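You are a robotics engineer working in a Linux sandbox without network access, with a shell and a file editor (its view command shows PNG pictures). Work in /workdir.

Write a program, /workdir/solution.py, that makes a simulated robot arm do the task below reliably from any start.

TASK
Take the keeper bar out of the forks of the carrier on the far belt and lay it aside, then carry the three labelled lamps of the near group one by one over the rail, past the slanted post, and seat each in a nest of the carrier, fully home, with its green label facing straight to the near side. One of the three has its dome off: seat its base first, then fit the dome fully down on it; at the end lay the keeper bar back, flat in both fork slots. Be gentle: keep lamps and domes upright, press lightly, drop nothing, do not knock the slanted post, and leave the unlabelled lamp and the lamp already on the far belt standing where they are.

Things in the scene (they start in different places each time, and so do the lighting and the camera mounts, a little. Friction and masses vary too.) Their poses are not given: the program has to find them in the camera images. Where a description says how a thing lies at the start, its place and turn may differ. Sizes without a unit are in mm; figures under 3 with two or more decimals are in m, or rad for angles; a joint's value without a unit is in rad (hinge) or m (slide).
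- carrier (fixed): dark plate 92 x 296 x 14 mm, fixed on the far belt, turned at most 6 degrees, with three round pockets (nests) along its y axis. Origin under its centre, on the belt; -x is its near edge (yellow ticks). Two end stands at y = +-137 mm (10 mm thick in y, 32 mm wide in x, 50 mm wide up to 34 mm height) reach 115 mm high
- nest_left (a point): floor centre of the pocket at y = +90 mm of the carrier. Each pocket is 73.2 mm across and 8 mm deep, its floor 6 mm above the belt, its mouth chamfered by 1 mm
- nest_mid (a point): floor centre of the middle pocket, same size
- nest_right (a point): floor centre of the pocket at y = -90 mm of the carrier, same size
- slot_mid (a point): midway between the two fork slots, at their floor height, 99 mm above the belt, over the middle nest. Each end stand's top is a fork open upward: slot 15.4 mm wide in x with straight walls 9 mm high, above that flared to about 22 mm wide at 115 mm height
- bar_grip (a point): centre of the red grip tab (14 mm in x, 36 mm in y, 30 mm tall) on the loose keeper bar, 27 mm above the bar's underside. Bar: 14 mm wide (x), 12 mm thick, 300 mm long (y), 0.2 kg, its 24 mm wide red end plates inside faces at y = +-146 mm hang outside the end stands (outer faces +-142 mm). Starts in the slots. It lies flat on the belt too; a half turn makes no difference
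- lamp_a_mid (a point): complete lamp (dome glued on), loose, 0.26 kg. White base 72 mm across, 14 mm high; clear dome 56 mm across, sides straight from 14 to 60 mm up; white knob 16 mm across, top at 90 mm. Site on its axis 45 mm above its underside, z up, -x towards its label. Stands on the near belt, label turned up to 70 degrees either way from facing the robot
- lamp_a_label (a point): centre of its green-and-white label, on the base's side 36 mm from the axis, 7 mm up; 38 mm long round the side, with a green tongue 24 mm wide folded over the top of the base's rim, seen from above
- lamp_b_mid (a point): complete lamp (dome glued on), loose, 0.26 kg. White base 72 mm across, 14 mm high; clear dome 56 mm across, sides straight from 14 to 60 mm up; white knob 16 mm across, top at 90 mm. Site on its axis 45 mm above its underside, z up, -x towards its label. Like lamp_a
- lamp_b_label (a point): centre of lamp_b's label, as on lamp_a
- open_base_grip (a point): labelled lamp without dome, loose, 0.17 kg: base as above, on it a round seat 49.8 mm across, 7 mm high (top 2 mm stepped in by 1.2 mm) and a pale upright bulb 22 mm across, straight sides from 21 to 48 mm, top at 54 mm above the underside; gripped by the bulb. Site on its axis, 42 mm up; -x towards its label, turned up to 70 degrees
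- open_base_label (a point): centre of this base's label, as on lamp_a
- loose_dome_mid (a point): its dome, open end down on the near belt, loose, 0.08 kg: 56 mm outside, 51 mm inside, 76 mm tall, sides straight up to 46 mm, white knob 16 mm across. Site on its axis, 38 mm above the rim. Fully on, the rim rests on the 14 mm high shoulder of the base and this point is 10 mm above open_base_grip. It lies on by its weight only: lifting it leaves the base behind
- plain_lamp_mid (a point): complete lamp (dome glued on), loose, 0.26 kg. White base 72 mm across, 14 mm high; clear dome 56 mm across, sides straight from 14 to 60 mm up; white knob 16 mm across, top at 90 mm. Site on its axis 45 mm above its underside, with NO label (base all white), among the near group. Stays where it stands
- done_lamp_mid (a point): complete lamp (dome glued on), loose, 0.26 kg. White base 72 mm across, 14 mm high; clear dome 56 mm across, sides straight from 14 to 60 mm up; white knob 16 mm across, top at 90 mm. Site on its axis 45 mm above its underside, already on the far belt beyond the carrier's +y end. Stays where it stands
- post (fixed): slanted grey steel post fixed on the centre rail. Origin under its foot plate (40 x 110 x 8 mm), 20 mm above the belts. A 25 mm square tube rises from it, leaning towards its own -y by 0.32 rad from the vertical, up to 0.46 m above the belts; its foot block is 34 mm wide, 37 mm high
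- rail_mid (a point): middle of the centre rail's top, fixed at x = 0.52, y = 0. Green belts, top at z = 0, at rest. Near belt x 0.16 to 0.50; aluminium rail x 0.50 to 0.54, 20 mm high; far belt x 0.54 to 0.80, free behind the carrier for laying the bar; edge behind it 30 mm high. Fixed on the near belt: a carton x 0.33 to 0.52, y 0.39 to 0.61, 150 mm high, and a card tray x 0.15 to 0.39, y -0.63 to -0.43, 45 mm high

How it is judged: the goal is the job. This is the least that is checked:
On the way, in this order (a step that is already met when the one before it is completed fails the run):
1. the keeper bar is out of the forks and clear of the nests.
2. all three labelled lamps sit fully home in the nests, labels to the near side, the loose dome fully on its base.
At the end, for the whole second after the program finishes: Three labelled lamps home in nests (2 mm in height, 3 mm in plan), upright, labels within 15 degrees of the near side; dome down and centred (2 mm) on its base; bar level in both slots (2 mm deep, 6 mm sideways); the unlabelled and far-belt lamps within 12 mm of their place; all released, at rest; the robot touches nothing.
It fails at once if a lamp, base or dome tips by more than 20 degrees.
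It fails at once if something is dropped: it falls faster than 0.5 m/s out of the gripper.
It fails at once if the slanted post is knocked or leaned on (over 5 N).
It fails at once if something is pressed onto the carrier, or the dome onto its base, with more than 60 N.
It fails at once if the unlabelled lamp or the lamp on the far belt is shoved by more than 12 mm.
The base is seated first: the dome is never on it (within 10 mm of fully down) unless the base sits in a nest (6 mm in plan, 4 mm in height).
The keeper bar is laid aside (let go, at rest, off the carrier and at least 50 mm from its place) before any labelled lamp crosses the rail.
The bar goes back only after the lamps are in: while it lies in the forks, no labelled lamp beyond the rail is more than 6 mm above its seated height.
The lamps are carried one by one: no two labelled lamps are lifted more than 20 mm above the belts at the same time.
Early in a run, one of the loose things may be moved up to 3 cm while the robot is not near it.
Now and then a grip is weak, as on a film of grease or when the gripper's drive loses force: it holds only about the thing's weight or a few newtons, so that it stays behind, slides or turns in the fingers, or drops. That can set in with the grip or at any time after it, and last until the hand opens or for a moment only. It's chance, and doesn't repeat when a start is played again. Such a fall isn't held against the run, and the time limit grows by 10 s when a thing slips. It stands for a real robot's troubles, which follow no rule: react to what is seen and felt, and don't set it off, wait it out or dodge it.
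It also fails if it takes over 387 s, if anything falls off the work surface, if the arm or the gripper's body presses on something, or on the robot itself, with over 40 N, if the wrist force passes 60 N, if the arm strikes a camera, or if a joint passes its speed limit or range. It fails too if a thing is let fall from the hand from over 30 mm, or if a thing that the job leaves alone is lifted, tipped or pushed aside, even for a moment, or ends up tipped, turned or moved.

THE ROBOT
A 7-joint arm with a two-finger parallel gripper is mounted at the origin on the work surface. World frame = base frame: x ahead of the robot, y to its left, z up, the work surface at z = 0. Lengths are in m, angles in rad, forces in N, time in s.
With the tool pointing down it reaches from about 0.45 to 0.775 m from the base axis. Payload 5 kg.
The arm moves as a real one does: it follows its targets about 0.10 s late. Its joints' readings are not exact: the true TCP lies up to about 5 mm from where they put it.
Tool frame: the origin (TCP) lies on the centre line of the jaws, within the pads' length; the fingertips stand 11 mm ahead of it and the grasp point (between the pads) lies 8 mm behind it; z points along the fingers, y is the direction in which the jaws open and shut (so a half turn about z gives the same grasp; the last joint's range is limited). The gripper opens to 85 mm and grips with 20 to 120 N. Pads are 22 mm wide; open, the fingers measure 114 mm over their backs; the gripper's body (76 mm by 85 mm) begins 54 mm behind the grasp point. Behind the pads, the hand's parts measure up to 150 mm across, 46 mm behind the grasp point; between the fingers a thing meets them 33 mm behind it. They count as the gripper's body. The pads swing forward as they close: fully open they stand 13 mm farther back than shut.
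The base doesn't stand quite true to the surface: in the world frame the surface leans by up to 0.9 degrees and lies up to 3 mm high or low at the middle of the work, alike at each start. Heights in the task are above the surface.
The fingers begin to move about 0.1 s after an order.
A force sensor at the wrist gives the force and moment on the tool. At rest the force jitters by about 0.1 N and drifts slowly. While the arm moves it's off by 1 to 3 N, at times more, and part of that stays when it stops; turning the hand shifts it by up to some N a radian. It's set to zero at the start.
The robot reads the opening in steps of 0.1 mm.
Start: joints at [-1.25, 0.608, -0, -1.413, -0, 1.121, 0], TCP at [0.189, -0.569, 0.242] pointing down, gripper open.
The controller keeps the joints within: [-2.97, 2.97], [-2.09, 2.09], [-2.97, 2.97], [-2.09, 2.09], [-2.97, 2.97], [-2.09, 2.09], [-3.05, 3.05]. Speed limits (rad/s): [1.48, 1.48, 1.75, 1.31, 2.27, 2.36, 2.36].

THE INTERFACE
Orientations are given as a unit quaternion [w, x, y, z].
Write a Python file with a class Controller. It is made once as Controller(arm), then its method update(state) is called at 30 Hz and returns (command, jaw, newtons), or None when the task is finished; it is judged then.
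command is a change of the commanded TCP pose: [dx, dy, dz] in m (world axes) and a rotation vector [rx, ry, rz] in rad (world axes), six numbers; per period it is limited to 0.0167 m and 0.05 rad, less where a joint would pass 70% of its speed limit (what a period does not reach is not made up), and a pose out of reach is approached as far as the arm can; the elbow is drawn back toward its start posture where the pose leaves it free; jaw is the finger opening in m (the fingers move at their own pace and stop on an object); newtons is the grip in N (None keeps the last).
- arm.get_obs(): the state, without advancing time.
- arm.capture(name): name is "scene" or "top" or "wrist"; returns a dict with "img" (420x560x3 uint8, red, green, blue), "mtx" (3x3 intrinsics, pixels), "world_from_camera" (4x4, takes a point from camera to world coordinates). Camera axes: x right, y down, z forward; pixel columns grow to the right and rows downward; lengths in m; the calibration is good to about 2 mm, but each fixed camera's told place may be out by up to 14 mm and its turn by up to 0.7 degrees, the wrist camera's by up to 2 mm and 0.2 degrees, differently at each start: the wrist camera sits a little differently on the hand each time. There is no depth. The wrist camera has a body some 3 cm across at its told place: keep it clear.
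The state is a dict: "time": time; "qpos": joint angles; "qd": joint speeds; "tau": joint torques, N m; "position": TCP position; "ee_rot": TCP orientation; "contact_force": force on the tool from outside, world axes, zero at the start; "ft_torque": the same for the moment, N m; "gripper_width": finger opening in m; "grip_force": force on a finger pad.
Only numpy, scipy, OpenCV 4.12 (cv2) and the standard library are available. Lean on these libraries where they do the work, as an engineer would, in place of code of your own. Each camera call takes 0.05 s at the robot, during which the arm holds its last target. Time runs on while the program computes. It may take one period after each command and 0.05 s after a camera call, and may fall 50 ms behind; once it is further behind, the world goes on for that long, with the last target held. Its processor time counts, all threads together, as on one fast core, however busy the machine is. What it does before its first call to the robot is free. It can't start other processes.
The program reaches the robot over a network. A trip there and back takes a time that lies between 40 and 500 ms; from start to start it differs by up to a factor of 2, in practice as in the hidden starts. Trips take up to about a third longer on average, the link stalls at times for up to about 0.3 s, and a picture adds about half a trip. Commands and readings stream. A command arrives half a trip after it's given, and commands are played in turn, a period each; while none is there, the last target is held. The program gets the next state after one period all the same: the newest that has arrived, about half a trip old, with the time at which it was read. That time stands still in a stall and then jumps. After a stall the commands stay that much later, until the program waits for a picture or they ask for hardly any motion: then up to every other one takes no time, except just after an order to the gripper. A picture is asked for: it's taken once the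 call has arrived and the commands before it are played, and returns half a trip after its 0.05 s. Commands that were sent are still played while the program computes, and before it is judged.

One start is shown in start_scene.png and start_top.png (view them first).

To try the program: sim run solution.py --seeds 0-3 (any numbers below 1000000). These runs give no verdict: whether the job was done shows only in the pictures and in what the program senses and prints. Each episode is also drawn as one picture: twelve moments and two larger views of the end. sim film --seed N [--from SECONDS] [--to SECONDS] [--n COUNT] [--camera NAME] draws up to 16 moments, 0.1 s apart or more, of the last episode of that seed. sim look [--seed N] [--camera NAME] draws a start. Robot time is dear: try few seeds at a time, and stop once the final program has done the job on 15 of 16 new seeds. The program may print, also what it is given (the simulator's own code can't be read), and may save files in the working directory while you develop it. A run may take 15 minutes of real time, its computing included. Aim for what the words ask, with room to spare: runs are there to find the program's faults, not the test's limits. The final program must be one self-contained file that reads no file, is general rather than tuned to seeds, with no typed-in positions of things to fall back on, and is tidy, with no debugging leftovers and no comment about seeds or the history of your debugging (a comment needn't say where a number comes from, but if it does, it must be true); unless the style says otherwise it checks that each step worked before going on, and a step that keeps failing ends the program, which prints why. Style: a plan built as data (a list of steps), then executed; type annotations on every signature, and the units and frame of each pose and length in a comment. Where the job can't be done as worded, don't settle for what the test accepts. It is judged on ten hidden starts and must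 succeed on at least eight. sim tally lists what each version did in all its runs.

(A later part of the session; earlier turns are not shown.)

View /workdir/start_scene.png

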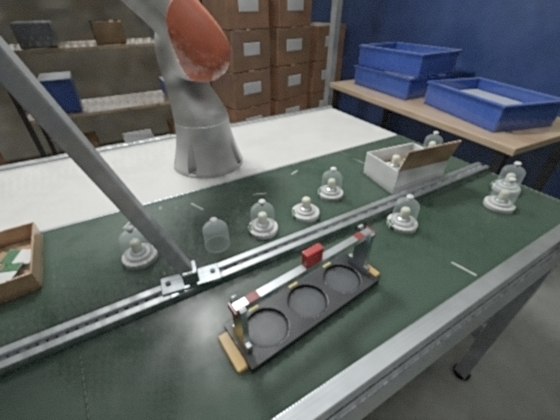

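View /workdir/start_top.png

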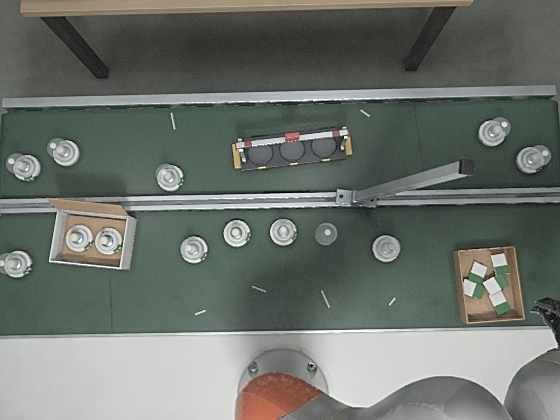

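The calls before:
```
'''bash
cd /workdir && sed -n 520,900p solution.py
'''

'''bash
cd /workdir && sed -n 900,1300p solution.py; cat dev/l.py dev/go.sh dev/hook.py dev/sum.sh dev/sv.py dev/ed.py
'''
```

```text
def perches(seat: Array) -> list[Array]:
    """The world pose of a dome that is home on a seat, and of domes that hang on its edge."""
    outwards = heading(np.linspace(0, 2 * np.pi, 12, endpoint=False))
    return [seat] + [seat + np.r_[0.006 * out + 0.004 * UP, 0, -0.14 * out[1], 0.14 * out[0]]
                     for out in outwards]


def fit_bar(views: Sequence[View], guess: Array) -> Fit:
    """Fit the bar near a world pose, or at another height on the first view's line of sight."""
    sight = guess[:3] + BAR.mark_z * UP - views[0].eye
    fits = []
    for z in (guess[2], *np.linspace(0, STAND_TOP, 6)):
        start = guess + make_pose(sight * (z - guess[2]) / sight[2])
        fits.append(fit_model(views, BAR_MARKS, start, [0.005, 0.005, 0.01, 0.05, 0.03, 0], (14, 8, 4, 2)))
        if fits[-1].support > 0.6:
            break
    return max(fits, key=lambda fit: fit.support)


def fit_held(view: View, model: Model, held: Array) -> Array:
    """A held round thing's pose (hand frame), given the last one: it may have slid or swung since."""
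    views, has_rim = [view.in_hand_frame()], model is not DOME_TOP  # without a rim, only a slide shows
    stayed = fit_model(views, model, held, [0.001 * has_rim, 0.001, 0.0002, 0, 0, 0], (4, 2))
    if stayed.support < 0.72:
        starts = [held + [swing * held[2], 0, -slide, 0, 0, swing]
                  for swing in ((0, 0.1, -0.1, 0.2, -0.2) if has_rim else (0,))
                  for slide in np.arange(-0.004, 0.021, 0.004)]
        spread = [0.001 * has_rim, 0.001, 0.003, 0, 0, 0]
        moved = max((fit_model(views, model, start, spread, (4, 2)) for start in starts),
                    key=lambda fit: fit.support - 0.7 * abs(fit.pose[5] - held[5]))
        if moved.support > max(stayed.support + 0.2, 0.45):
            return moved.pose
    return stayed.pose if stayed.support > 0.4 and has_rim else held


def fit_held_bar(view: View, held: Array) -> Array:
    """The held bar's pose (hand frame), given the last one, by the far top edge of its tab."""
    heights = np.arange(0.010, TAB_TOP + 0.008, 0.00025)
    far_end = held[:3] + [-TAB_LENGTH / 2, 0, 0] + heights[:, None] * UP
    red = heights[view.in_hand_frame().sample(far_end)[:, RED] > 9]
    slide = TAB_TOP - 0.0015 - red.max() if len(red) else 0.0
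    return held - make_pose(slide * UP) if abs(slide) > 0.0025 else held


def around(point: Array, half: float) -> Array:
    """Corners in plan of the square reaching half (m) from a world point."""
    return point[:2] + np.array([[-half], [half]])


# ---------------------------------------------------------------- reach and clearance

SHOULDER_Z, UPPER_ARM, FOREARM, WRIST_TO_TCP = 0.36, 0.42, 0.40, 0.288  # m
JOINT_SPEEDS = 0.55 * np.array([1.48, 1.48, 1.31, 2.36])  # rad/s allowed to joints 1, 2, 4 and 7
CAMERA = np.array([0.081, 0.017, 0.131])  # m, hand frame


def arm_angles(hands: Array) -> Array:
    """Joints 1, 2, -4 and 7 (rad) for Nx6 hand poses, with the elbow straight up."""
    wrist = hands[:, :3] + WRIST_TO_TCP * Rotation.from_rotvec(hands[:, [4, 5, 5]] * [1, 1, 0]).apply(UP)
    out, up = np.hypot(wrist[:, 0], wrist[:, 1]), wrist[:, 2] - SHOULDER_Z
    cosine = (out ** 2 + up ** 2 - UPPER_ARM ** 2 - FOREARM ** 2) / (2 * UPPER_ARM * FOREARM)
    elbow, turn = np.arccos(np.clip(cosine, -1, 1)), np.arctan2(wrist[:, 1], wrist[:, 0])
    return np.c_[turn, np.arctan2(out, up) - elbow / 2, elbow, turn - hands[:, 3]]


def reachable(hands: Array) -> bool:
    """Whether the arm can take all of Nx6 hand poses."""
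    _, _, elbow, twist = arm_angles(hands).T
    return bool(np.all((elbow > 0.45) & (elbow < 2.07) & (np.abs(twist) < 2.85)))


def sweep(start: Array, end: Array, shares: Array) -> Array:
    """Hand poses at shares (0 to 1) of a move that swings about the base axis."""
    a, b = (np.r_[np.hypot(p[0], p[1]), np.arctan2(p[1], p[0]), p[2:]] for p in (start, end))
    polar = a + shares[:, None] * (b - a)
    return np.c_[polar[:, :1] * heading(polar[:, 1])[:, :2], polar[:, 2:]]


def hand_balls(opening: float) -> Array:
    """Balls (x, y, z, radius; m, hand frame) that cover the fingers, the camera and the wrist."""
    shut, pad = 1 - opening / 0.085, opening / 2  # the knuckles swing in and down as the jaws shut
    finger = np.array([[0, pad + 0.006, 0.002, 0.012], [0, pad + 0.008, 0.02, 0.014],
                       [0, pad + 0.02, 0.034, 0.016], [0, 0.04, 0.08, 0.025], [0, 0.008, 0.12, 0.038],
                       [0, 0.056 - 0.011 * shut ** 2, 0.056 - 0.02 * shut, 0.019]])
    trunk = [[0, 0, 0.09, 0.038], [0, 0, 0.13, 0.04], [0, 0, 0.18, 0.05], [0, 0, 0.23, 0.065],
             [0, 0, WRIST_TO_TCP, 0.085], [0, 0, 0.37, 0.075]]
    return np.vstack([finger, finger * [1, -1, 1, 1], trunk, np.r_[CAMERA, 0.025]])


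def load_balls(kind: Kind, held: Array) -> Array:
    """Balls (x, y, z, radius; m, hand frame) that cover the underside of a thing held at a pose."""
    size = 0.008
    ring = (kind.radius - size) * heading(np.linspace(0, 2 * np.pi, 24, endpoint=False))
    centres = to_world(held, np.vstack([ring, 0.4 * ring[::4]]) + size * UP)
    return np.c_[centres, np.full(len(centres), size)]


class Space:
    """The obstacles, and ways for the hand between them."""

    def __init__(self, capsules: Sequence[Array]) -> None:
        """Each capsule is its two end points and its radius with a margin; m, world."""
        table = np.array(capsules)
        self.starts, self.spans, self.radii = table[:, :3], table[:, 3:6] - table[:, :3], table[:, 6]

    def clearance(self, hands: Array, balls: Array) -> float:
        """The least gap (m) that balls in the hand frame leave at Nx6 hand poses; -1 out of reach."""
        if not reachable(hands):
            return -1.0
        centres = np.array([to_world(hand, balls[:, :3]) for hand in hands])
        offsets = centres[:, :, None] - self.starts
        along = np.clip(np.sum(offsets * self.spans, axis=-1) / np.sum(self.spans ** 2, axis=-1), 0, 1)
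        gaps = np.linalg.norm(offsets - along[..., None] * self.spans, axis=-1) - self.radii
        carton = np.linalg.norm(centres - np.clip(centres, *CARTON), axis=-1) - 0.002
        return float(np.min(np.minimum(gaps.min(axis=-1), carton) - balls[:, 3]))

    def route(self, start: Array, end: Array, heights: Sequence[float], balls: Array) -> list[Array]:
        """Hand poses from start to end, at the first of heights (m) that leaves a way; [] if none does."""
        bearings = np.arctan2([start[1], end[1]], [start[0], end[0]])
        yaws = (start[3], (start[3] + end[3]) / 2, end[3])
        detours = [[], [make_pose(end[:3] - [0.07, 0, 0], end[3])]]
        for radius, yaw in itertools.product((0.42, 0.47, 0.52, 0.56), yaws):
            ring = [make_pose(radius * heading(b), yaw) for b in np.linspace(*bearings, 3)]
            detours += [[via] for via in ring] + [[ring[0], ring[2]]]
            detours.append([make_pose([radius, 0, 0], yaw)])
        detours.sort(key=lambda vias: sum(
            max(plan_distance(a, b), 0.15 * abs(a[3] - b[3])) + 0.05
            for a, b in itertools.pairwise([start, *vias, end])))
        tilt = compose(inverse(upright(end)), end)
        for z, vias in itertools.product(heights, detours):
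            way = [at_height(pose, z) for pose in (start, *(compose(via, tilt) for via in vias), end)]
            if all(self.clearance(sweep(a, b, np.linspace(0, 1, 25)), balls) > 0
                   for a, b in itertools.pairwise(way)):
                return way + [end]
        return []


# ---------------------------------------------------------------- the robot

RATE = 30.0  # commands a second
GRIP_FORCE = 22.0  # N
TOUCH_FORCE = 4.5  # N; more than any thing's weight, which leaves the wrist when it is set down
BUMP_FORCE = 30.0  # N
SENSOR_Z = 0.187  # m, hand frame: the point that the wrist's moment is taken about
# The arm is stiff (some 50 N/mm) and its readings come late, so a push is bounded by keeping the
# target just ahead of the last reading: by this much (m) where a touch is expected, and elsewhere.
TOUCH_LEAD, FREE_LEAD = 0.00035, 0.00055


def hand_pose(state: dict, near_yaw: float) -> Array:
    """The hand's world pose in a state, its yaw within pi of near_yaw (rad)."""
    axes = Rotation.from_quat(np.roll(state["ee_rot"], -1)).as_matrix() * [1, -1, -1]
    return pose_from(np.array(state["position"]), axes, near_yaw)


class Robot:
    """Motion, gripping and pictures. Its generator methods yield one command a period."""

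    def __init__(self, arm: Any, state: dict) -> None:
        self.arm, self.state = arm, state
        self.calibration = UNCALIBRATED
        self.target = hand_pose(state, 0.0)  # commanded hand pose, world
        self.jaw = float(state["gripper_width"])  # commanded opening, m
        self.least_width = 0.0  # m; a smaller opening means that the held thing is gone

    def hand(self) -> Array:
        """The hand's pose as last read, world."""
        return hand_pose(self.state, self.target[3])

    def wrench(self) -> Array:
        """Force (N) and moment about the sensor (N m) on the hand as last read, world axes."""
        return np.r_[self.state["contact_force"], self.state["ft_torque"]]

    def step(self, pose: Array) -> Array:
        """The command that takes the target to a hand pose."""
        if self.state["gripper_width"] < self.least_width:
            raise StepFailed("it slipped out of the fingers")
        last, self.target = self.target, pose
        turn = Rotation.from_matrix(rotation(pose) @ rotation(last).T).as_rotvec()
        return np.r_[pose[:3] - last[:3], turn]

    def wait(self, seconds: float, until: Callable[[], bool] = lambda: False) -> Motion:
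        """Hold still for a time, or until a condition holds."""
        for _ in range(round(seconds * RATE)):
            if until():
                return
            yield self.step(self.target)

    def move(self, goal: Array, speed: float = 0.3, firm_grip: bool = False) -> Motion:
        """Move smoothly to a hand pose, at a top speed in m/s.

        Fails if something is struck or, with firm_grip, as soon as the grip sags.
        """
        start, force = self.target, self.wrench()[:3]
        rates = np.abs(np.diff(arm_angles(sweep(start, goal, np.linspace(0, 1, 11))), axis=0)) * 10
        length, turn = np.linalg.norm(goal[:3] - start[:3]), np.linalg.norm(goal[3:] - start[3:])
        cruise = max(length / speed, turn / 1.3, np.max(rates / JOINT_SPEEDS))  # s at top speed
        count = int(np.ceil(RATE * max(np.pi / 2 * cruise, np.sqrt(6 * length), np.sqrt(turn))))
        for pose in sweep(start, goal, (1 - np.cos(np.linspace(0, np.pi, count + 1)[1:])) / 2):
            if np.linalg.norm(self.wrench()[:3]) > max(BUMP_FORCE, np.linalg.norm(force) + 10):
                raise StepFailed("the hand met something on its way")
            if firm_grip and not self.grips_firmly():
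                raise StepFailed("the grip is weak")
            yield self.step(pose)

    def arrived(self) -> bool:
        """Whether the last reading shows the hand at rest at its target."""
        return bool(np.linalg.norm(self.state["position"] - self.target[:3]) < 0.0003
                    and np.abs(self.state["qd"]).max() < 0.02)

    def settle(self) -> Motion:
        """Wait for the hand to come to rest, and make up any motion that it has lost."""
        for _ in range(3):
            yield from self.wait(1.5, self.arrived)
            if np.linalg.norm(self.state["position"] - self.target[:3]) < 0.0005:
                return
            goal, self.target = self.target, self.hand()
            yield from self.move(goal, speed=0.05)
        raise StepFailed("the hand does not reach its target")

    def look(self) -> Motion:
        """Return a wrist view, taken at rest."""
        yield from self.wait(0.3)
        shot = self.arm.capture("wrist")
        self.state = self.arm.get_obs()
        return View(shot, self.hand(), self.state["gripper_width"]).corrected(self.calibration)

    def grips_firmly(self) -> bool:
        """Whether the pads press with about the force that was ordered."""
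        return self.state["grip_force"] > 0.6 * GRIP_FORCE

    def grip(self, width: float) -> Motion:
        """Close on a thing of a width (m), and check that it is held firmly."""
        self.jaw = width - 0.008
        yield from self.wait(2.0, self.grips_firmly)
        yield from self.wait(0.1)
        if abs(self.state["gripper_width"] - width) > 0.004:
            raise StepFailed("the fingers did not close on it")
        if not self.grips_firmly():
            raise StepFailed("the grip is weak")
        self.least_width = width - 0.005

    def release(self, opening: float) -> Motion:
        """Open the jaws to an opening (m)."""
        self.jaw, self.least_width = opening, 0.0
        yield from self.wait(3.0, lambda: self.state["gripper_width"] > opening - 0.003)
        if self.state["gripper_width"] <= opening - 0.003:
            raise StepFailed("the fingers do not open")

    def feel_down(self, expected: float) -> Motion:
        """Creep down until something is touched, which is expected at a TCP height (m, world).

        Returns the change in wrench at the touch, or None if there is none by well below that height.
        """
        yield from self.settle()
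        readings = []
        for _ in range(4):
            readings.append(self.wrench())
            yield self.step(self.target)
        rest = np.mean(readings, axis=0)
        for _ in range(round(45 * RATE)):
            push, z = self.wrench() - rest, self.state["position"][2]
            if np.linalg.norm(push[:3]) > TOUCH_FORCE:
                yield self.step(at_height(self.target, z))
                return push
            if z < expected - (0.005 if self.grips_firmly() else 0.0015):  # a weak grip feels no touch
                return None
            lead = TOUCH_LEAD if z < expected + 0.002 else FREE_LEAD
            z = np.clip(z - lead, self.target[2] - 0.003 / RATE, self.target[2])
            yield self.step(at_height(self.target, z))
        raise StepFailed("the hand does not come down")


# ---------------------------------------------------------------- the job

LOOK_Z, TRAVEL_Z = 0.135, 0.185  # TCP heights, m: clear of the lamps, and of the bar in its forks
POST_RADII = (0.033, 0.025)  # m kept free about the post's axis: as a rule, and if that leaves no way


@dataclass(frozen=True)
class Site:
    """Where a thing is to go. Lengths in m."""
    pose: Array  # the thing's pose there, world
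    depth: float = 0.0  # how far above that pose it can first touch
    slack: tuple[float, float, float] = (0.002, 0.002, 0.0025)  # allowed error, along that pose's axes
    side: int = 1  # +1 or -1: the side, along that pose's y, that the camera is best on
    datum: Optional[tuple[Model, Array]] = None  # something beside it to aim by, and its world pose

    def holds(self, thing: Thing) -> bool:
        """Whether a thing was last seen lying here as it should."""
        error = compose(inverse(self.pose), thing.pose)
        turn = 0.0 if thing.kind is DOME else abs(wrap(error[3]))
        return bool(np.all(np.abs(error[:3]) < self.slack) and turn < 0.17 and lean_of(error) < 0.03)


class Job:
    """What is known of the scene, and the skills that the plan's steps name."""

    def __init__(self, robot: Robot) -> None:
        self.robot = robot
        self.things: dict[str, Thing] = {}
        self.post: Optional[Array] = None  # ends of its axis, m, world
        self.carrier: Optional[Array] = None  # pose, world
        self.load: Optional[Thing] = None  # the thing between the fingers
        self.held = np.zeros(6)  # its pose, hand frame

    # -- getting about

    def others(self, thing: Optional[Thing]) -> list[Thing]:
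        """The known things but one."""
        return [other for other in self.things.values() if other is not thing]

    def space(self, ignore: Optional[Thing] = None, post_radius: float = POST_RADII[0]) -> Space:
        """The obstacles as last seen, without one thing; post_radius in m."""
        capsules = [np.r_[self.post.ravel(), post_radius]]
        for x, y in itertools.product((-0.012, 0, 0.012), (-STAND_Y, STAND_Y)):
            capsules.append(np.r_[to_world(self.carrier, [[x, y, 0], [x, y, STAND_TOP]]).ravel(), 0.009])
        for thing in self.others(ignore):
            if thing.kind is BAR:
                parts = [([0, -0.14, 0.006], [0, 0.14, 0.006], 0.016), ([0, 0, 0], [0, 0, 0.025], 0.024)]
            else:
                parts = [([0, 0, 0], [0, 0, thing.kind.grip_z + 0.01], thing.kind.width / 2 + 0.006)]
            capsules += [np.r_[to_world(thing.pose, [a, b]).ravel(), radius] for a, b, radius in parts]
        return Space(capsules)

    def detour(self, goal: Array, heights: Sequence[float], balls: Array) -> Motion:
        """Take the hand, covered by balls, round the obstacles to a pose, at one of heights (m)."""
        for post_radius in POST_RADII:
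            way = self.space(self.load, post_radius).route(self.robot.target, goal, heights, balls)
            if way:
                for pose in way:
                    yield from self.robot.move(pose)
                return
        raise StepFailed("there is no clear way for the hand")

    def travel(self, goal: Array) -> Motion:
        """Take the empty hand to a pose."""
        start, balls = self.robot.target, hand_balls(self.robot.jaw)
        balls[balls[:, 2] < 0.03, 3] += 0.008  # extra room for the fingertips
        if self.space().clearance(sweep(start, goal, np.linspace(0, 1, 40)), balls) > 0:
            yield from self.robot.move(goal)
        else:
            yield from self.detour(goal, [max(start[2], goal[2]), TRAVEL_Z, min(start[2], goal[2])], balls)

    def look_from(self, pose: Array) -> Motion:
        """Return a wrist view with the empty hand at a pose."""
        yield from self.travel(pose)
        return (yield from self.robot.look())

    # -- surveying

    def survey_far_belt(self) -> Motion:
        """Find the post, the carrier, the bar and the far lamp, and calibrate the wrist camera."""
        top = View(self.robot.arm.capture("top"))
        rough_bar = spot_bar(top, FAR_BELT, SLOT_FLOOR)
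        self.post, self.carrier = spot_post(top), at_height(rough_bar, 0.0)
        self.things, self.robot.calibration = {"bar": Thing(BAR, rough_bar)}, UNCALIBRATED
        views = []
        for x, y, z, yaw in ((-0.05, 0.02, 0.23, -1.57), (-0.04, 0.0, 0.18, -1.57),
                             (-0.085, 0.0, 0.18, 0.0), (-0.01, 0.02, 0.23, 1.57),
                             (0.0, 0.0, 0.175, 1.57)):  # hand poses, carrier frame
            views.append((yield from self.look_from(compose(self.carrier, make_pose([x, y, z], yaw)))))
            if len(views) == 1:
                self.carrier = spot_carrier(views[0], rough_bar)
        fit = fit_model(views, TICKS, self.carrier, [0.01, 0.01, 0.005, 0.03, 0.01, 0],
                        (10, 6, 4, 2), calibrate=True)
        if fit.support < 0.4:
            raise StepFailed("the carrier's ticks are not seen clearly")
        self.carrier, self.robot.calibration = fit.pose, fit.calibration
        self.things["bar"] = Thing(BAR, self.site("forks").pose, self.site("aside").pose)
        top.eye[:2] += self.carrier[:2] - rough_bar[:2]
        self.post = spot_post(top)
        for index, centre in enumerate(spot_discs(top, FAR_BELT, BASE_HEIGHT, BASE_RADIUS, 0.6)):
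            if plan_distance(centre, self.carrier) > STAND_Y + BASE_RADIUS:
                self.things[f"far lamp {index}"] = Thing(LAMP, make_pose(centre * [1, 1, 0]))

    def survey_near_belt(self) -> Motion:
        """Find and tell apart the five things of the near group, looking from the labels' side."""
        self.robot.jaw, views = 0.085, []
        for bearing in np.linspace(-0.66, 0.66, 5):
            pose = make_pose(0.43 * heading(bearing) + 0.2 * UP, bearing + 2.7)
```

```text
            pose = make_pose(0.43 * heading(bearing) + 0.2 * UP, bearing + 2.7)
            views.append((yield from self.look_from(pose)))
        bases: list[Array] = []
        sightings = [fit for view in views for fit in spot_round(view, BASE, NEAR_BELT, 0.0)]
        for sighting in sorted(sightings, key=lambda fit: -fit.support):
            if all(plan_distance(sighting.pose, base) > 0.05 for base in bases):
                fit = fit_model(views, BASE_RIM, sighting.pose, [0.005, 0.005, 0.005, 0, 0, 0], (4, 2))
                if fit.support > 0.5 and abs(fit.pose[2]) < 0.015:
                    bases.append(fit.pose)
        domes = [fit for view in views for fit in spot_round(view, DOME, NEAR_BELT, 0.0)
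                 if all(plan_distance(fit.pose, base) > 0.055 for base in bases)]
        if len(bases) != 4 or not domes:
            raise StepFailed(f"saw {len(bases)} of 4 bases, and the dome {len(domes)} times")
        glass = np.array([dome_evidence(views, pose) for pose in bases])
        yaws, green = np.array([read_label(views, pose) for pose in bases]).T
        bare, plain = glass.argmin(), green.argmin()
        if np.sort(glass)[1] < glass[bare] + 0.2:
            raise StepFailed("cannot tell which lamp has no dome")
        if bare == plain or np.sort(green)[1] < max(1.7 * green[plain], LABEL_GREEN):
            raise StepFailed("cannot tell which lamp has no label")
        right, left = sorted({0, 1, 2, 3} - {bare, plain}, key=lambda index: bases[index][1])
        for name, kind, index in (("open base", BASE, bare), ("plain lamp", LAMP, plain),
                                  ("left lamp", LAMP, left), ("right lamp", LAMP, right)):
            self.things[name] = Thing(kind, make_pose(bases[index], yaws[index]))
        self.things["dome"] = Thing(DOME, max(domes, key=lambda fit: fit.support).pose)

    # -- finding one thing and a grasp for it

    def site(self, name: str) -> Site:
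        """The site of a name used in the plan."""
        if name == "aside":
            pose = shifted(self.carrier, [0.115, NEST_Y["left"] / 2, 0])  # knuckles between two lamps
            pose[0] = min(pose[0], BACK_EDGE_X - 0.037)
            return Site(pose, slack=(0.012, 0.015, 0.008))
        if name == "forks":
            return Site(shifted(self.carrier, SLOT_FLOOR * UP), 0.010, slack=(0.003, 0.005, 0.0035),
                        datum=(TICKS, self.carrier))
        if name == "open base":
            base = self.things[name].pose
            return Site(np.r_[to_world(base, BASE_HEIGHT * UP), self.carrier[3:]], SEAT_HEIGHT,
                        datum=(BASE_RIM, base))
        y = NEST_Y[name.removesuffix(" nest")]
        return Site(shifted(self.carrier, [0, y, NEST_FLOOR]), PLATE_TOP - NEST_FLOOR,
                    side=-1 if y > 0 else 1, datum=(TICKS, self.carrier))

    @staticmethod
    def above(pose: Array, grasp: Array) -> Array:
        """The hand pose, up a thing's axis from a grasp on it, from which it is looked at."""
        z = min(LOOK_Z + max(pose[2], 0.0), TRAVEL_Z)
        return grasp + make_pose(rotation(pose)[:, 2] * (z - grasp[2]))

    def roomiest_grasp(self, thing: Thing, pose: Array, side: int, play: float,
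                       tilts: Sequence[float]) -> Optional[Array]:
        """The best hand pose on a thing if it were at a pose, or None if there is no room.

        The jaws are within play (rad) of its x axis, and the hand is tilted about them by one of
        tilts (rad). Other things being equal, the camera is on the given side (+-1, along its y).
        """
        space, balls, options = self.space(ignore=thing), hand_balls(thing.kind.opening), []
        for sign, twist, tilt in itertools.product((1, -1), np.unique(np.linspace(-play, play, 9)), tilts):
            level = compose(pose, make_pose(thing.kind.grip_z * UP, sign * np.pi / 2 + twist))
            grasp = facing_out(compose(level, np.r_[np.zeros(5), tilt]))
            gap = space.clearance(sweep(grasp, self.above(pose, grasp), np.linspace(0, 1, 5)), balls)
            if gap > 0.001:
                merit = min(gap, 0.012) - 0.006 * abs(twist) - 0.04 * abs(tilt) + 0.002 * sign * side
                options.append((merit, grasp))
        return max(options, key=lambda option: option[0])[1] if options else None

    def direct_grasp(self, thing: Thing, pose: Array, site: Site) -> Optional[Array]:
        """A hand pose on a thing at a pose with which it can go straight to a site, if there is one."""
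        return self.roomiest_grasp(thing, pose, site.side, thing.kind.play, [0.0])

    def choose_grasp(self, thing: Thing, site: Site) -> Array:
        """A hand pose on a thing: one that suits a site, or else any that there is room for."""
        grasp = self.direct_grasp(thing, thing.pose, site)
        if grasp is None and thing.kind is not BAR:
            grasp = self.roomiest_grasp(thing, thing.pose, site.side, 1.4, np.linspace(-0.3, 0.3, 7))
        if grasp is None:
            raise StepFailed("there is no room to grip it")
        return grasp

    def free_spot(self, thing: Thing, site: Site) -> Array:
        """The nearest pose on the near belt to move a cramped thing to, for a direct grasp there."""
        grip = compose(inverse(thing.pose), self.choose_grasp(thing, site))
        space, balls = self.space(ignore=thing), hand_balls(thing.kind.opening)
        spots = [make_pose(radius * heading(bearing) + thing.rest[2] * UP, yaw)
                 for radius in (0.435, 0.46, 0.485) for bearing in np.linspace(-0.8, 0.7, 31)
                 for yaw in (thing.pose[3], 0.0, 0.8, -0.8)]
        for spot in sorted(spots, key=lambda spot: plan_distance(spot, thing.pose)):
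            room = min(plan_distance(spot, other.pose) for other in self.others(thing))
            if spot[0] > NEAR_BELT[1, 0] - 0.045 or room < 0.085 or plan_distance(spot, thing.pose) < 0.015:
                continue
            hand = facing_out(compose(spot, grip))
            if (space.clearance(sweep(hand, at_height(hand, LOOK_Z), np.linspace(0, 1, 5)), balls) > 0.004
                    and self.direct_grasp(thing, spot, site) is not None):
                return spot
        raise StepFailed("there is no free spot to grip it from")

    def first_viewpoint(self, thing: Thing, site: Site) -> Array:
        """The hand pose over a thing's likely grasp or, if there seems to be none, higher up."""
        try:
            return self.above(thing.pose, self.choose_grasp(thing, site))
        except StepFailed:
            return facing_out(make_pose(at_height(thing.pose, TRAVEL_Z), self.robot.target[3]))

    def second_viewpoint(self, thing: Thing, hand: Array) -> Array:
        """A free hand pose beside one, with the camera over the thing's label side if it can be."""
        overhead = to_world(thing.pose, [-0.02, 0, 0]) - to_world(hand, CAMERA)
        sideways = 0.05 * heading(thing.pose[3] + np.array([2, 1, 3, 0]) * np.pi / 2)
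        space, balls = self.space(), hand_balls(self.robot.jaw)
        for shift, rise in itertools.product([overhead, 0.6 * overhead, *sideways], (0, 0.02, 0.04)):
            pose = hand + make_pose([shift[0], shift[1], rise])
            if space.clearance(pose[None], balls) > 0.008:
                return pose
        return hand + make_pose(0.04 * UP)

    def spot(self, thing: Thing, view: View, within: float) -> Optional[Array]:
        """Rough pose of a thing in a view, if it is within a distance (m) of where it should be."""
        area, z = around(thing.pose, within), thing.pose[2]
        if thing.kind is BAR:
            return spot_bar(view, area, z)
        others = [other.pose for other in self.others(thing) if other.kind is not BAR]
        poses = [fit.pose for fit in spot_round(view, thing.kind, area, z, least=0.4)
                 if all(plan_distance(fit.pose, other) > 0.045 for other in others)]
        if thing.kind is not DOME:  # an empty nest is a pale disc too, but has no label
            poses = [pose for pose in poses if read_label([view], pose)[1] > LABEL_GREEN] or poses
        if not poses:
            return None
        return make_pose(min(poses, key=lambda pose: plan_distance(pose, thing.pose)), thing.pose[3])

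    def look_twice(self, thing: Thing, hand: Array) -> Motion:
        """Spot a thing from a hand pose, or else from higher up, and return two views of it."""
        for rise, within in ((0.0, 0.08), (0.08, 0.2)):
            first = yield from self.look_from(hand + make_pose(rise * UP))
            pose = self.spot(thing, first, within)
            if pose is not None:
                thing.pose = pose
                return [first, (yield from self.look_from(self.second_viewpoint(thing, hand)))]
        raise StepFailed("it is not in sight, or has fallen over")

    def locate(self, thing: Thing, hand: Array) -> Motion:
        """Measure a thing's pose from two views, starting from a hand pose above it."""
        kind, views = thing.kind, []
        if kind is DOME and plan_distance(thing.pose, self.things["open base"].pose) < 0.03:
            for x in (0.085, -0.065):  # on its base, the glass shows only from well to either side
                views.append((yield from self.look_from(hand + make_pose(x * heading(self.carrier[3])))))
            base = self.things["open base"]
            base.pose = refit(views, BASE_RIM, base.pose, [0.002, 0.002, 0.002, 0, 0, 0])
            fit = fit_resting(views, DOME_TOP, perches(self.site("open base").pose))
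        else:
            views = yield from self.look_twice(thing, hand)
            fit = fit_bar(views, thing.pose) if kind is BAR else fit_resting(views, kind.model, [thing.pose])
        if fit.support < (0.5 if kind is BAR else 0.35):
            raise StepFailed("it is not seen clearly, or has fallen over")
        thing.pose = fit.pose
        if kind in (LAMP, BASE):
            turn, green = read_label(views, thing.pose)
            if green < LABEL_GREEN:
                raise StepFailed("its label is not seen")
            thing.pose[3] = wrap(thing.pose[3] + turn)
        if thing.pose[0] > RAIL_X:  # the same views of both cancel the arm's own error
            self.carrier = refit(views, TICKS, self.carrier, [0.002, 0.002, 0.001, 0, 0, 0])

    # -- moving one thing

    def check_hold(self, model: Model) -> Motion:
        """Measure the held thing's pose in the hand by a model of it, and return the view."""
        view = yield from self.robot.look()
        if self.load.kind is BAR:
            self.held = fit_held_bar(view, self.held)
        else:
            self.held = fit_held(view, model, self.held)
        return view

    def pick(self, thing: Thing, grasp: Array) -> Motion:
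        """Grip a thing with the hand at a pose, lift it, and check that it hangs as it was gripped."""
        robot, kind = self.robot, thing.kind
        yield from self.travel(self.above(thing.pose, grasp))
        yield from robot.move(grasp, speed=0.12)
        yield from robot.settle()
        yield from robot.grip(kind.width)
        gripped = compose(inverse(grasp), thing.pose)
        gripped[3] = -np.copysign(np.pi / 2, grasp[3]) if kind is DOME else wrap(gripped[3])
        self.load, self.held = thing, gripped
        lifted = at_height(upright(compose(grasp, gripped)), max(kind.carry_z[0], thing.pose[2] + 0.03))
        yield from robot.move(grasp + make_pose(0.01 * UP), speed=0.025, firm_grip=True)
        yield from robot.move(self.hand_for(lifted), speed=0.12, firm_grip=True)
        yield from self.check_hold(kind.model)
        if gripped[2] - self.held[2] > 0.004 or not robot.grips_firmly():
            raise StepFailed("it is slipping in the fingers")

    def carry(self, site: Site) -> Motion:
        """Take the held thing to above a site, as low as is clear."""
        robot, kind = self.robot, self.load.kind
        heights = [z - self.held[2] for z in kind.carry_z]
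        over = facing_out(at_height(self.hand_for(site.pose), heights[0]))
        if plan_distance(robot.target, over) > 0.005 or abs(robot.target[3] - over[3]) > 0.1:
            balls = np.vstack([hand_balls(kind.width), load_balls(kind, self.held)])
            yield from self.detour(over, heights, balls)
        yield from self.check_hold(kind.telltale)

    def hand_for(self, pose: Array) -> Array:
        """The hand pose that puts the held thing at a pose."""
        hand = compose(pose, inverse(self.held))
        hand[3] = self.robot.target[3] + wrap(hand[3] - self.robot.target[3])
        return hand

    def insert(self, site: Site) -> Motion:
        """Lower the held thing until it is home, stepping off any edge that it lands on."""
        robot, kind, aim = self.robot, self.load.kind, site.pose.copy()
        home = self.hand_for(aim)
        yield from robot.move(at_height(home, min(robot.target[2], home[2] + site.depth + 0.004)), speed=0.1)
        view = yield from self.check_hold(kind.telltale)
        if site.datum is not None:
            model, pose = site.datum
            aim[:2] += refit([view], model, pose, [0.0015, 0.0015, 0, 0, 0, 0])[:2] - pose[:2]
        z = min(robot.target[2], self.hand_for(aim)[2] + max(site.depth + 0.002, 0.003))
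        for _ in range(7):
            home = self.hand_for(aim)
            yield from robot.move(at_height(home, z))
            push = yield from robot.feel_down(home[2])
            if robot.target[2] - home[2] > 0.0025:
                yield from self.check_hold(kind.telltale)
            if push is None or robot.target[2] - self.hand_for(aim)[2] < 0.003 or not site.depth:
                return
            aim[:2] += 0.0007 * self.way_in(push)
            yield from robot.move(robot.target + make_pose(0.0007 * UP))
            z = robot.target[2]
        raise StepFailed("it does not go fully home")

    def way_in(self, push: Array) -> Array:
        """The unit vector in plan that leads the held thing off an edge, from the wrench felt there."""
        force = push[:3]
        if np.linalg.norm(force[:2]) > 0.6 * force[2]:
            way = force[:2]
        else:
            moment = push[3:] - np.cross((self.held[2] - SENSOR_Z) * UP, force)  # about its underside
            contact = np.array([-moment[1], moment[0]])
            way = contact if self.load.kind is DOME else -contact
        return way / max(np.linalg.norm(way), 1e-9)

    def let_go(self) -> Motion:
        """Open the hand and draw it straight up, clear of the thing."""
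        robot, thing = self.robot, self.load
        thing.pose, self.load = compose(robot.hand(), self.held), None
        yield from robot.release(thing.kind.opening)
        yield from robot.move(self.above(thing.pose, robot.target), speed=0.15)

    def put_down(self, pose: Array) -> Motion:
        """Set the held thing down at a pose."""
        site = Site(pose)
        yield from self.carry(site)
        yield from self.insert(site)
        yield from self.let_go()

    def transfer(self, name: str, site_name: str) -> Motion:
        """Take a thing to a site, unless it lies there already, and check that it is there."""
        thing = self.things[name]
        self.robot.jaw = thing.kind.opening
        yield from self.locate(thing, self.first_viewpoint(thing, self.site(site_name)))
        site = self.site(site_name)
        if site.holds(thing):
            return
        if thing.rest is None:
            thing.rest = upright(thing.pose)
        if self.direct_grasp(thing, thing.pose, site) is None:
            thing.rest = self.free_spot(thing, site)
            yield from self.pick(thing, self.choose_grasp(thing, site))
            yield from self.put_down(thing.rest)
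            yield from self.locate(thing, self.robot.target)
            if self.direct_grasp(thing, thing.pose, site) is None:
                raise StepFailed("there is still no room for a grip that suits the carrier")
        yield from self.pick(thing, self.choose_grasp(thing, site))
        yield from self.carry(site)
        if lean_of(self.held) > 0.09:
            raise StepFailed("it hangs askew in the fingers")
        yield from self.insert(site)
        yield from self.let_go()
        yield from self.locate(thing, self.robot.target)
        if not self.site(site_name).holds(thing):
            raise StepFailed("it does not lie as it should")

    def recover(self) -> Motion:
        """After a failure, put down what is still held and leave the hand open and clear."""
        robot, thing = self.robot, self.load
        if thing is not None and robot.state["gripper_width"] >= robot.least_width:
            just_lifted = plan_distance(robot.target, self.hand_for(thing.pose)) < 0.003
            yield from self.put_down(thing.pose if just_lifted and lean_of(thing.pose) < 0.04 else thing.rest)
            return
        if thing is not None:
            fallen, self.load = compose(robot.hand(), self.held), None
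            in_forks = thing.kind is BAR and abs(to_local(self.carrier, fallen[:3])[0]) < 0.015
            thing.pose = make_pose([*fallen[:2], SLOT_FLOOR if in_forks else NEST_FLOOR], wrap(fallen[3]))
        yield from robot.release(min(robot.jaw + 0.026, 0.085))
        yield from robot.move(at_height(robot.target, max(robot.target[2], TRAVEL_Z)), speed=0.15)


# ---------------------------------------------------------------- the plan

@dataclass(frozen=True)
class Step:
    """A skill of Job, what it is applied to, and how often it may be tried."""
    title: str
    skill: Callable[..., Motion]
    arguments: tuple[str, ...] = ()
    tries: int = 1


PLAN = [
    Step("survey the far belt", Job.survey_far_belt, tries=2),
    Step("lay the keeper bar aside", Job.transfer, ("bar", "aside"), tries=5),
    Step("survey the near belt", Job.survey_near_belt, tries=3),
    Step("seat the open base", Job.transfer, ("open base", "mid nest"), tries=5),
    Step("fit the dome", Job.transfer, ("dome", "open base"), tries=5),
    Step("seat the left lamp", Job.transfer, ("left lamp", "left nest"), tries=5),
    Step("seat the right lamp", Job.transfer, ("right lamp", "right nest"), tries=5),
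    Step("lay the keeper bar back", Job.transfer, ("bar", "forks"), tries=5),
]


def execute(plan: Sequence[Step], job: Job) -> Motion:
    """Run the steps in turn, trying each again if it fails; stop at one that keeps failing."""
    for step in plan:
        for attempt in range(step.tries):
            try:
                if attempt:
                    yield from job.recover()
                yield from step.skill(job, *step.arguments)
            except StepFailed as failure:
                print(f"{job.robot.state['time']:5.1f} s  {step.title}: failed, {failure}")
            else:
                print(f"{job.robot.state['time']:5.1f} s  {step.title}: done")
                break
        else:
            print(f"Stopping: could not {step.title} in {step.tries} tries, for the reasons above.")
            with contextlib.suppress(StepFailed):
                yield from job.recover()
            return


class Controller:
    """Plays the plan, one command a period."""

    def __init__(self, arm: Any) -> None:
        self.robot = Robot(arm, arm.get_obs())
        self.commands = execute(PLAN, Job(self.robot))

    def update(self, state: dict) -> Optional[tuple[Array, float, float]]:
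        """The next change of pose (m, rad; world axes), jaw opening (m) and grip (N); None when done."""
        self.robot.state = state
        command = next(self.commands, None)
        return None if command is None else (command, self.robot.jaw, GRIP_FORCE)
import sys,pickle,time
sys.path.insert(0,'/workdir');sys.path.insert(0,'/workdir/dev')
from solution import *
import solution as S
from show import sheet
np.set_printoptions(precision=2,suppress=True,linewidth=170)
def mm(p): return np.r_[p[:3]*1e3,np.degrees(p[3:])]
def load(i,mount=None):
    st,pics,ev=pickle.load(open(f'/workdir/dev/r{i}.pkl','rb'))
    if mount is None: mount=ev[0][5][:5] if ev else np.zeros(5)
    vs=[]
    for p in pics:
        if p['name']=='wrist':
            ax=Rotation.from_quat(np.roll(p['st']["ee_rot"],-1)).as_matrix()*[1,-1,-1]
            v=View(p,pose_from(p['st']['position'],ax,p['yaw']),p['st']['gripper_width']).corrected(mount)
        else: v=View(p)
        v.img=p['img'];v.t=p['st']['time'];vs.append(v)
    return st,vs,ev
def draw(v,items,c=None,k=2.5,n=560):
    im=cv2.resize(v.img,None,fx=k,fy=k,interpolation=cv2.INTER_CUBIC)
    for model,pose in items:
      for part in model:
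        P=to_world(pose,part.seen_from(to_local(pose,v.eye))[0].reshape(-1,3))
        for u,s in zip(v.project(P),v.sees(P)): cv2.circle(im,tuple(np.round((u+.5)*k-.5).astype(int)),1,(0,255,255) if s else (0,0,255),-1)
    c=v.project(items[0][1][:3]) if c is None else c
    return cv2.getRectSubPix(im,(n,n),(round(c[0]*k)+.5,round(c[1]*k)+.5))
cd /workdir; (cat solution.py; echo "PROBE=${2:-0}"; cat dev/hook.py; cat ${3:-/dev/null}) > dev/run.py; sim run dev/run.py --seeds $1


# ======== development hook
import pickle, os, time as _t
np.set_printoptions(precision=2,suppress=True,linewidth=170)
_LOG=dict(st=[],pics=[],ev=[])
def _mm(p): return np.r_[p[:3]*1e3,np.degrees(p[3:])]
def _wrap(cls,name,after):
    f=getattr(cls,name)
    def g(self,*a,**k):
        r=yield from f(self,*a,**k)
        after(self,r,*a); return r
    setattr(cls,name,g)
def _p(*a): print('      ',f"[{_LOG['st'][-1]['time']:.1f} #{len(_LOG['pics'])-1}]",*a)
def _loc(s,r,t,*a):
    _LOG['ev'].append(('loc',len(_LOG['pics'])-1,t.kind.name,t.pose.copy(),s.carrier,s.robot.calibration))
    _p('loc',t.kind.name,_mm(t.pose),*(('in carrier',_mm(compose(inverse(s.carrier),t.pose))) if t.pose[0]>.55 else ()))
_wrap(Job,'locate',_loc)
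def _hold(s,r,m):
    _LOG['ev'].append(('hold',len(_LOG['pics'])-1,s.load.kind.name,s.held.copy(),s.carrier,s.robot.calibration))
    _p('hold',_mm(s.held))
_wrap(Job,'check_hold',_hold)
_wrap(Robot,'feel_down',lambda s,r,low:_p('touch',round((s.target[2]-low)*1e3,2),r))
_wrap(Job,'survey_far_belt',lambda s,r:_p('carrier',_mm(s.carrier),s.robot.calibration*1e3,'post',s.post.ravel()*1e3,len(s.things)))
_wrap(Job,'insert',lambda s,r,site:_p('in; aim shift',_mm(compose(inverse(site.pose),compose(s.robot.target,s.held)))[:3]))
PLAN[0]=Step(PLAN[0].title,Job.survey_far_belt,tries=PLAN[0].tries)
_route=Space.route
def _r(s,a,b,h,balls):
    w=_route(s,a,b,h,balls)
    if len(balls)>30: _p('route z',round(w[0][2],3),'vias',len(w)-3)
    return w
Space.route=_r
def _probe(job):
    R=job.robot;base=R.target+make_pose(.001*UP);yield from R.move(base);out=[]
    for ax in ((0,) if job.load.kind is BAR else (0,1)):
        e=[]
        for sg in (1,-1):
            d=make_pose(sg*rotation(job.carrier)[:,ax]*[1,1,0]);yield from R.wait(.7);w0=R.wrench();f0=w0[:3];p0=R.state['position'].copy()
            for i in range(150):
                if (R.wrench()[:3]-f0)@d[:3]<-1.5: break
                yield R.step(R.target+d*.00002)
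            _LOG['ev'].append(('wr',R.wrench()-w0,job.held[2]))
            e.append(sg*(R.state['position']-p0)@d[:3]*1e3);yield from R.move(base)
        out.append((np.mean(e),e[0]-e[1]))
    _p('PROBE centre,play (carrier x;y)',np.array(out).ravel(),'yaw',round(R.target[3],2));_LOG['ev'].append(('probe',len(_LOG['pics'])-1,job.load.kind.name,base,out))
    yield from R.move(base-make_pose(.001*UP))
if PROBE:
    _ins=Job.insert
    def _insert(s,site):
        yield from _ins(s,site)
        if site.depth>.003: yield from _probe(s)
    Job.insert=_insert
class _Arm:
    def __init__(s,a): s.a=a
    def get_obs(s): return s.a.get_obs()
    def capture(s,n):
        d=s.a.capture(n);_LOG['pics'].append(dict(d,name=n,st=s.a.get_obs(),yaw=s.c.robot.target[3],target=s.c.robot.target));return d
_C=Controller
class Controller(_C):
    def __init__(s,arm):
        a=_Arm(arm);a.c=s;super().__init__(a)
    def dump(s):
        i=0
        while os.path.exists(f'/workdir/dev/r{i}.pkl'): i+=1
        pickle.dump((_LOG['st'],_LOG['pics'],_LOG['ev']),open(f'/workdir/dev/r{i}.pkl','wb'));print('log',f'r{i}')
    def update(s,st):
        _LOG['st'].append(dict(st,cmd=s.robot.target,jaw=s.robot.jaw))
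        try: r=super().update(st)
        except Exception:
            import traceback;print(traceback.format_exc());r=None
        if r is None: s.dump()
        return r
_fr,_fb=fit_resting,fit_bar
def fit_resting(*a):
    f=_fr(*a)
    if f.support<.7: _p('LOW SUPPORT',round(f.support,2))
    return f
def fit_bar(*a):
    f=_fb(*a)
    if f.support<.75: _p('LOW SUPPORT bar',round(f.support,2))
    return f
grep "^seed.*ran\|peaks\|failed\|Stop\|back: done\|log r\|LOW\|Trace\|Error\|None" dev/out.txt | sed 's/peaks.*: {/{/'
echo touches; grep touch dev/out.txt | awk '{printf "%s ",$4}'; echo
from l import *
for r in eval(sys.argv[1]):
    st,vs,ev=load(r);views=[v for v in vs if v.hand is not None and abs(v.hand[2]-.2)<.001 and v.hand[0]<.45][:5];bases=[]
    for s in sorted([f for v in views for f in spot_round(v,BASE,NEAR_BELT,0.)],key=lambda f:-f.support):
        if all(plan_distance(s.pose,b)>.05 for b in bases):
            f=fit_model(views,BASE_RIM,s.pose,[.005,.005,.005,0,0,0],(4,2));bases.append(f.pose)
            print(r,'base',mm(f.pose)[:3],'r',round(np.hypot(*f.pose[:2])*1e3),round(f.support,2),np.array(read_label(views,f.pose)),round(dome_evidence(views,f.pose),2))
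    for v in views:
        for f in spot_round(v,DOME,NEAR_BELT,0.):
            if all(plan_distance(f.pose,b)>.055 for b in bases): print(r,'  dome',mm(f.pose)[:3],'r',round(np.hypot(*f.pose[:2])*1e3),round(f.support,2))
    top=vs[0];top.eye[:2]+=ev[0][4][:2]-spot_bar(top,FAR_BELT,.099)[:2]
    print('   at start',*[c[:2]*1e3 for c in spot_discs(top,NEAR_BELT,.014,.036,.6)],'| knobs',*[c[:2]*1e3 for c in spot_discs(top,NEAR_BELT,.073,.008,.75)])
s=open('/workdir/solution.py').read()
def rep(a,b):
    global s
    assert s.count(a)==1,(s.count(a),a)
    s=s.replace(a,b)
def between(a,b,new):
    global s
    assert s.count(a)==1,(s.count(a),a)
    i=s.index(a);j=s.index(b,i);s=s[:i]+new+s[j:]
def save(): open('/workdir/solution.py','w').write(s)
```

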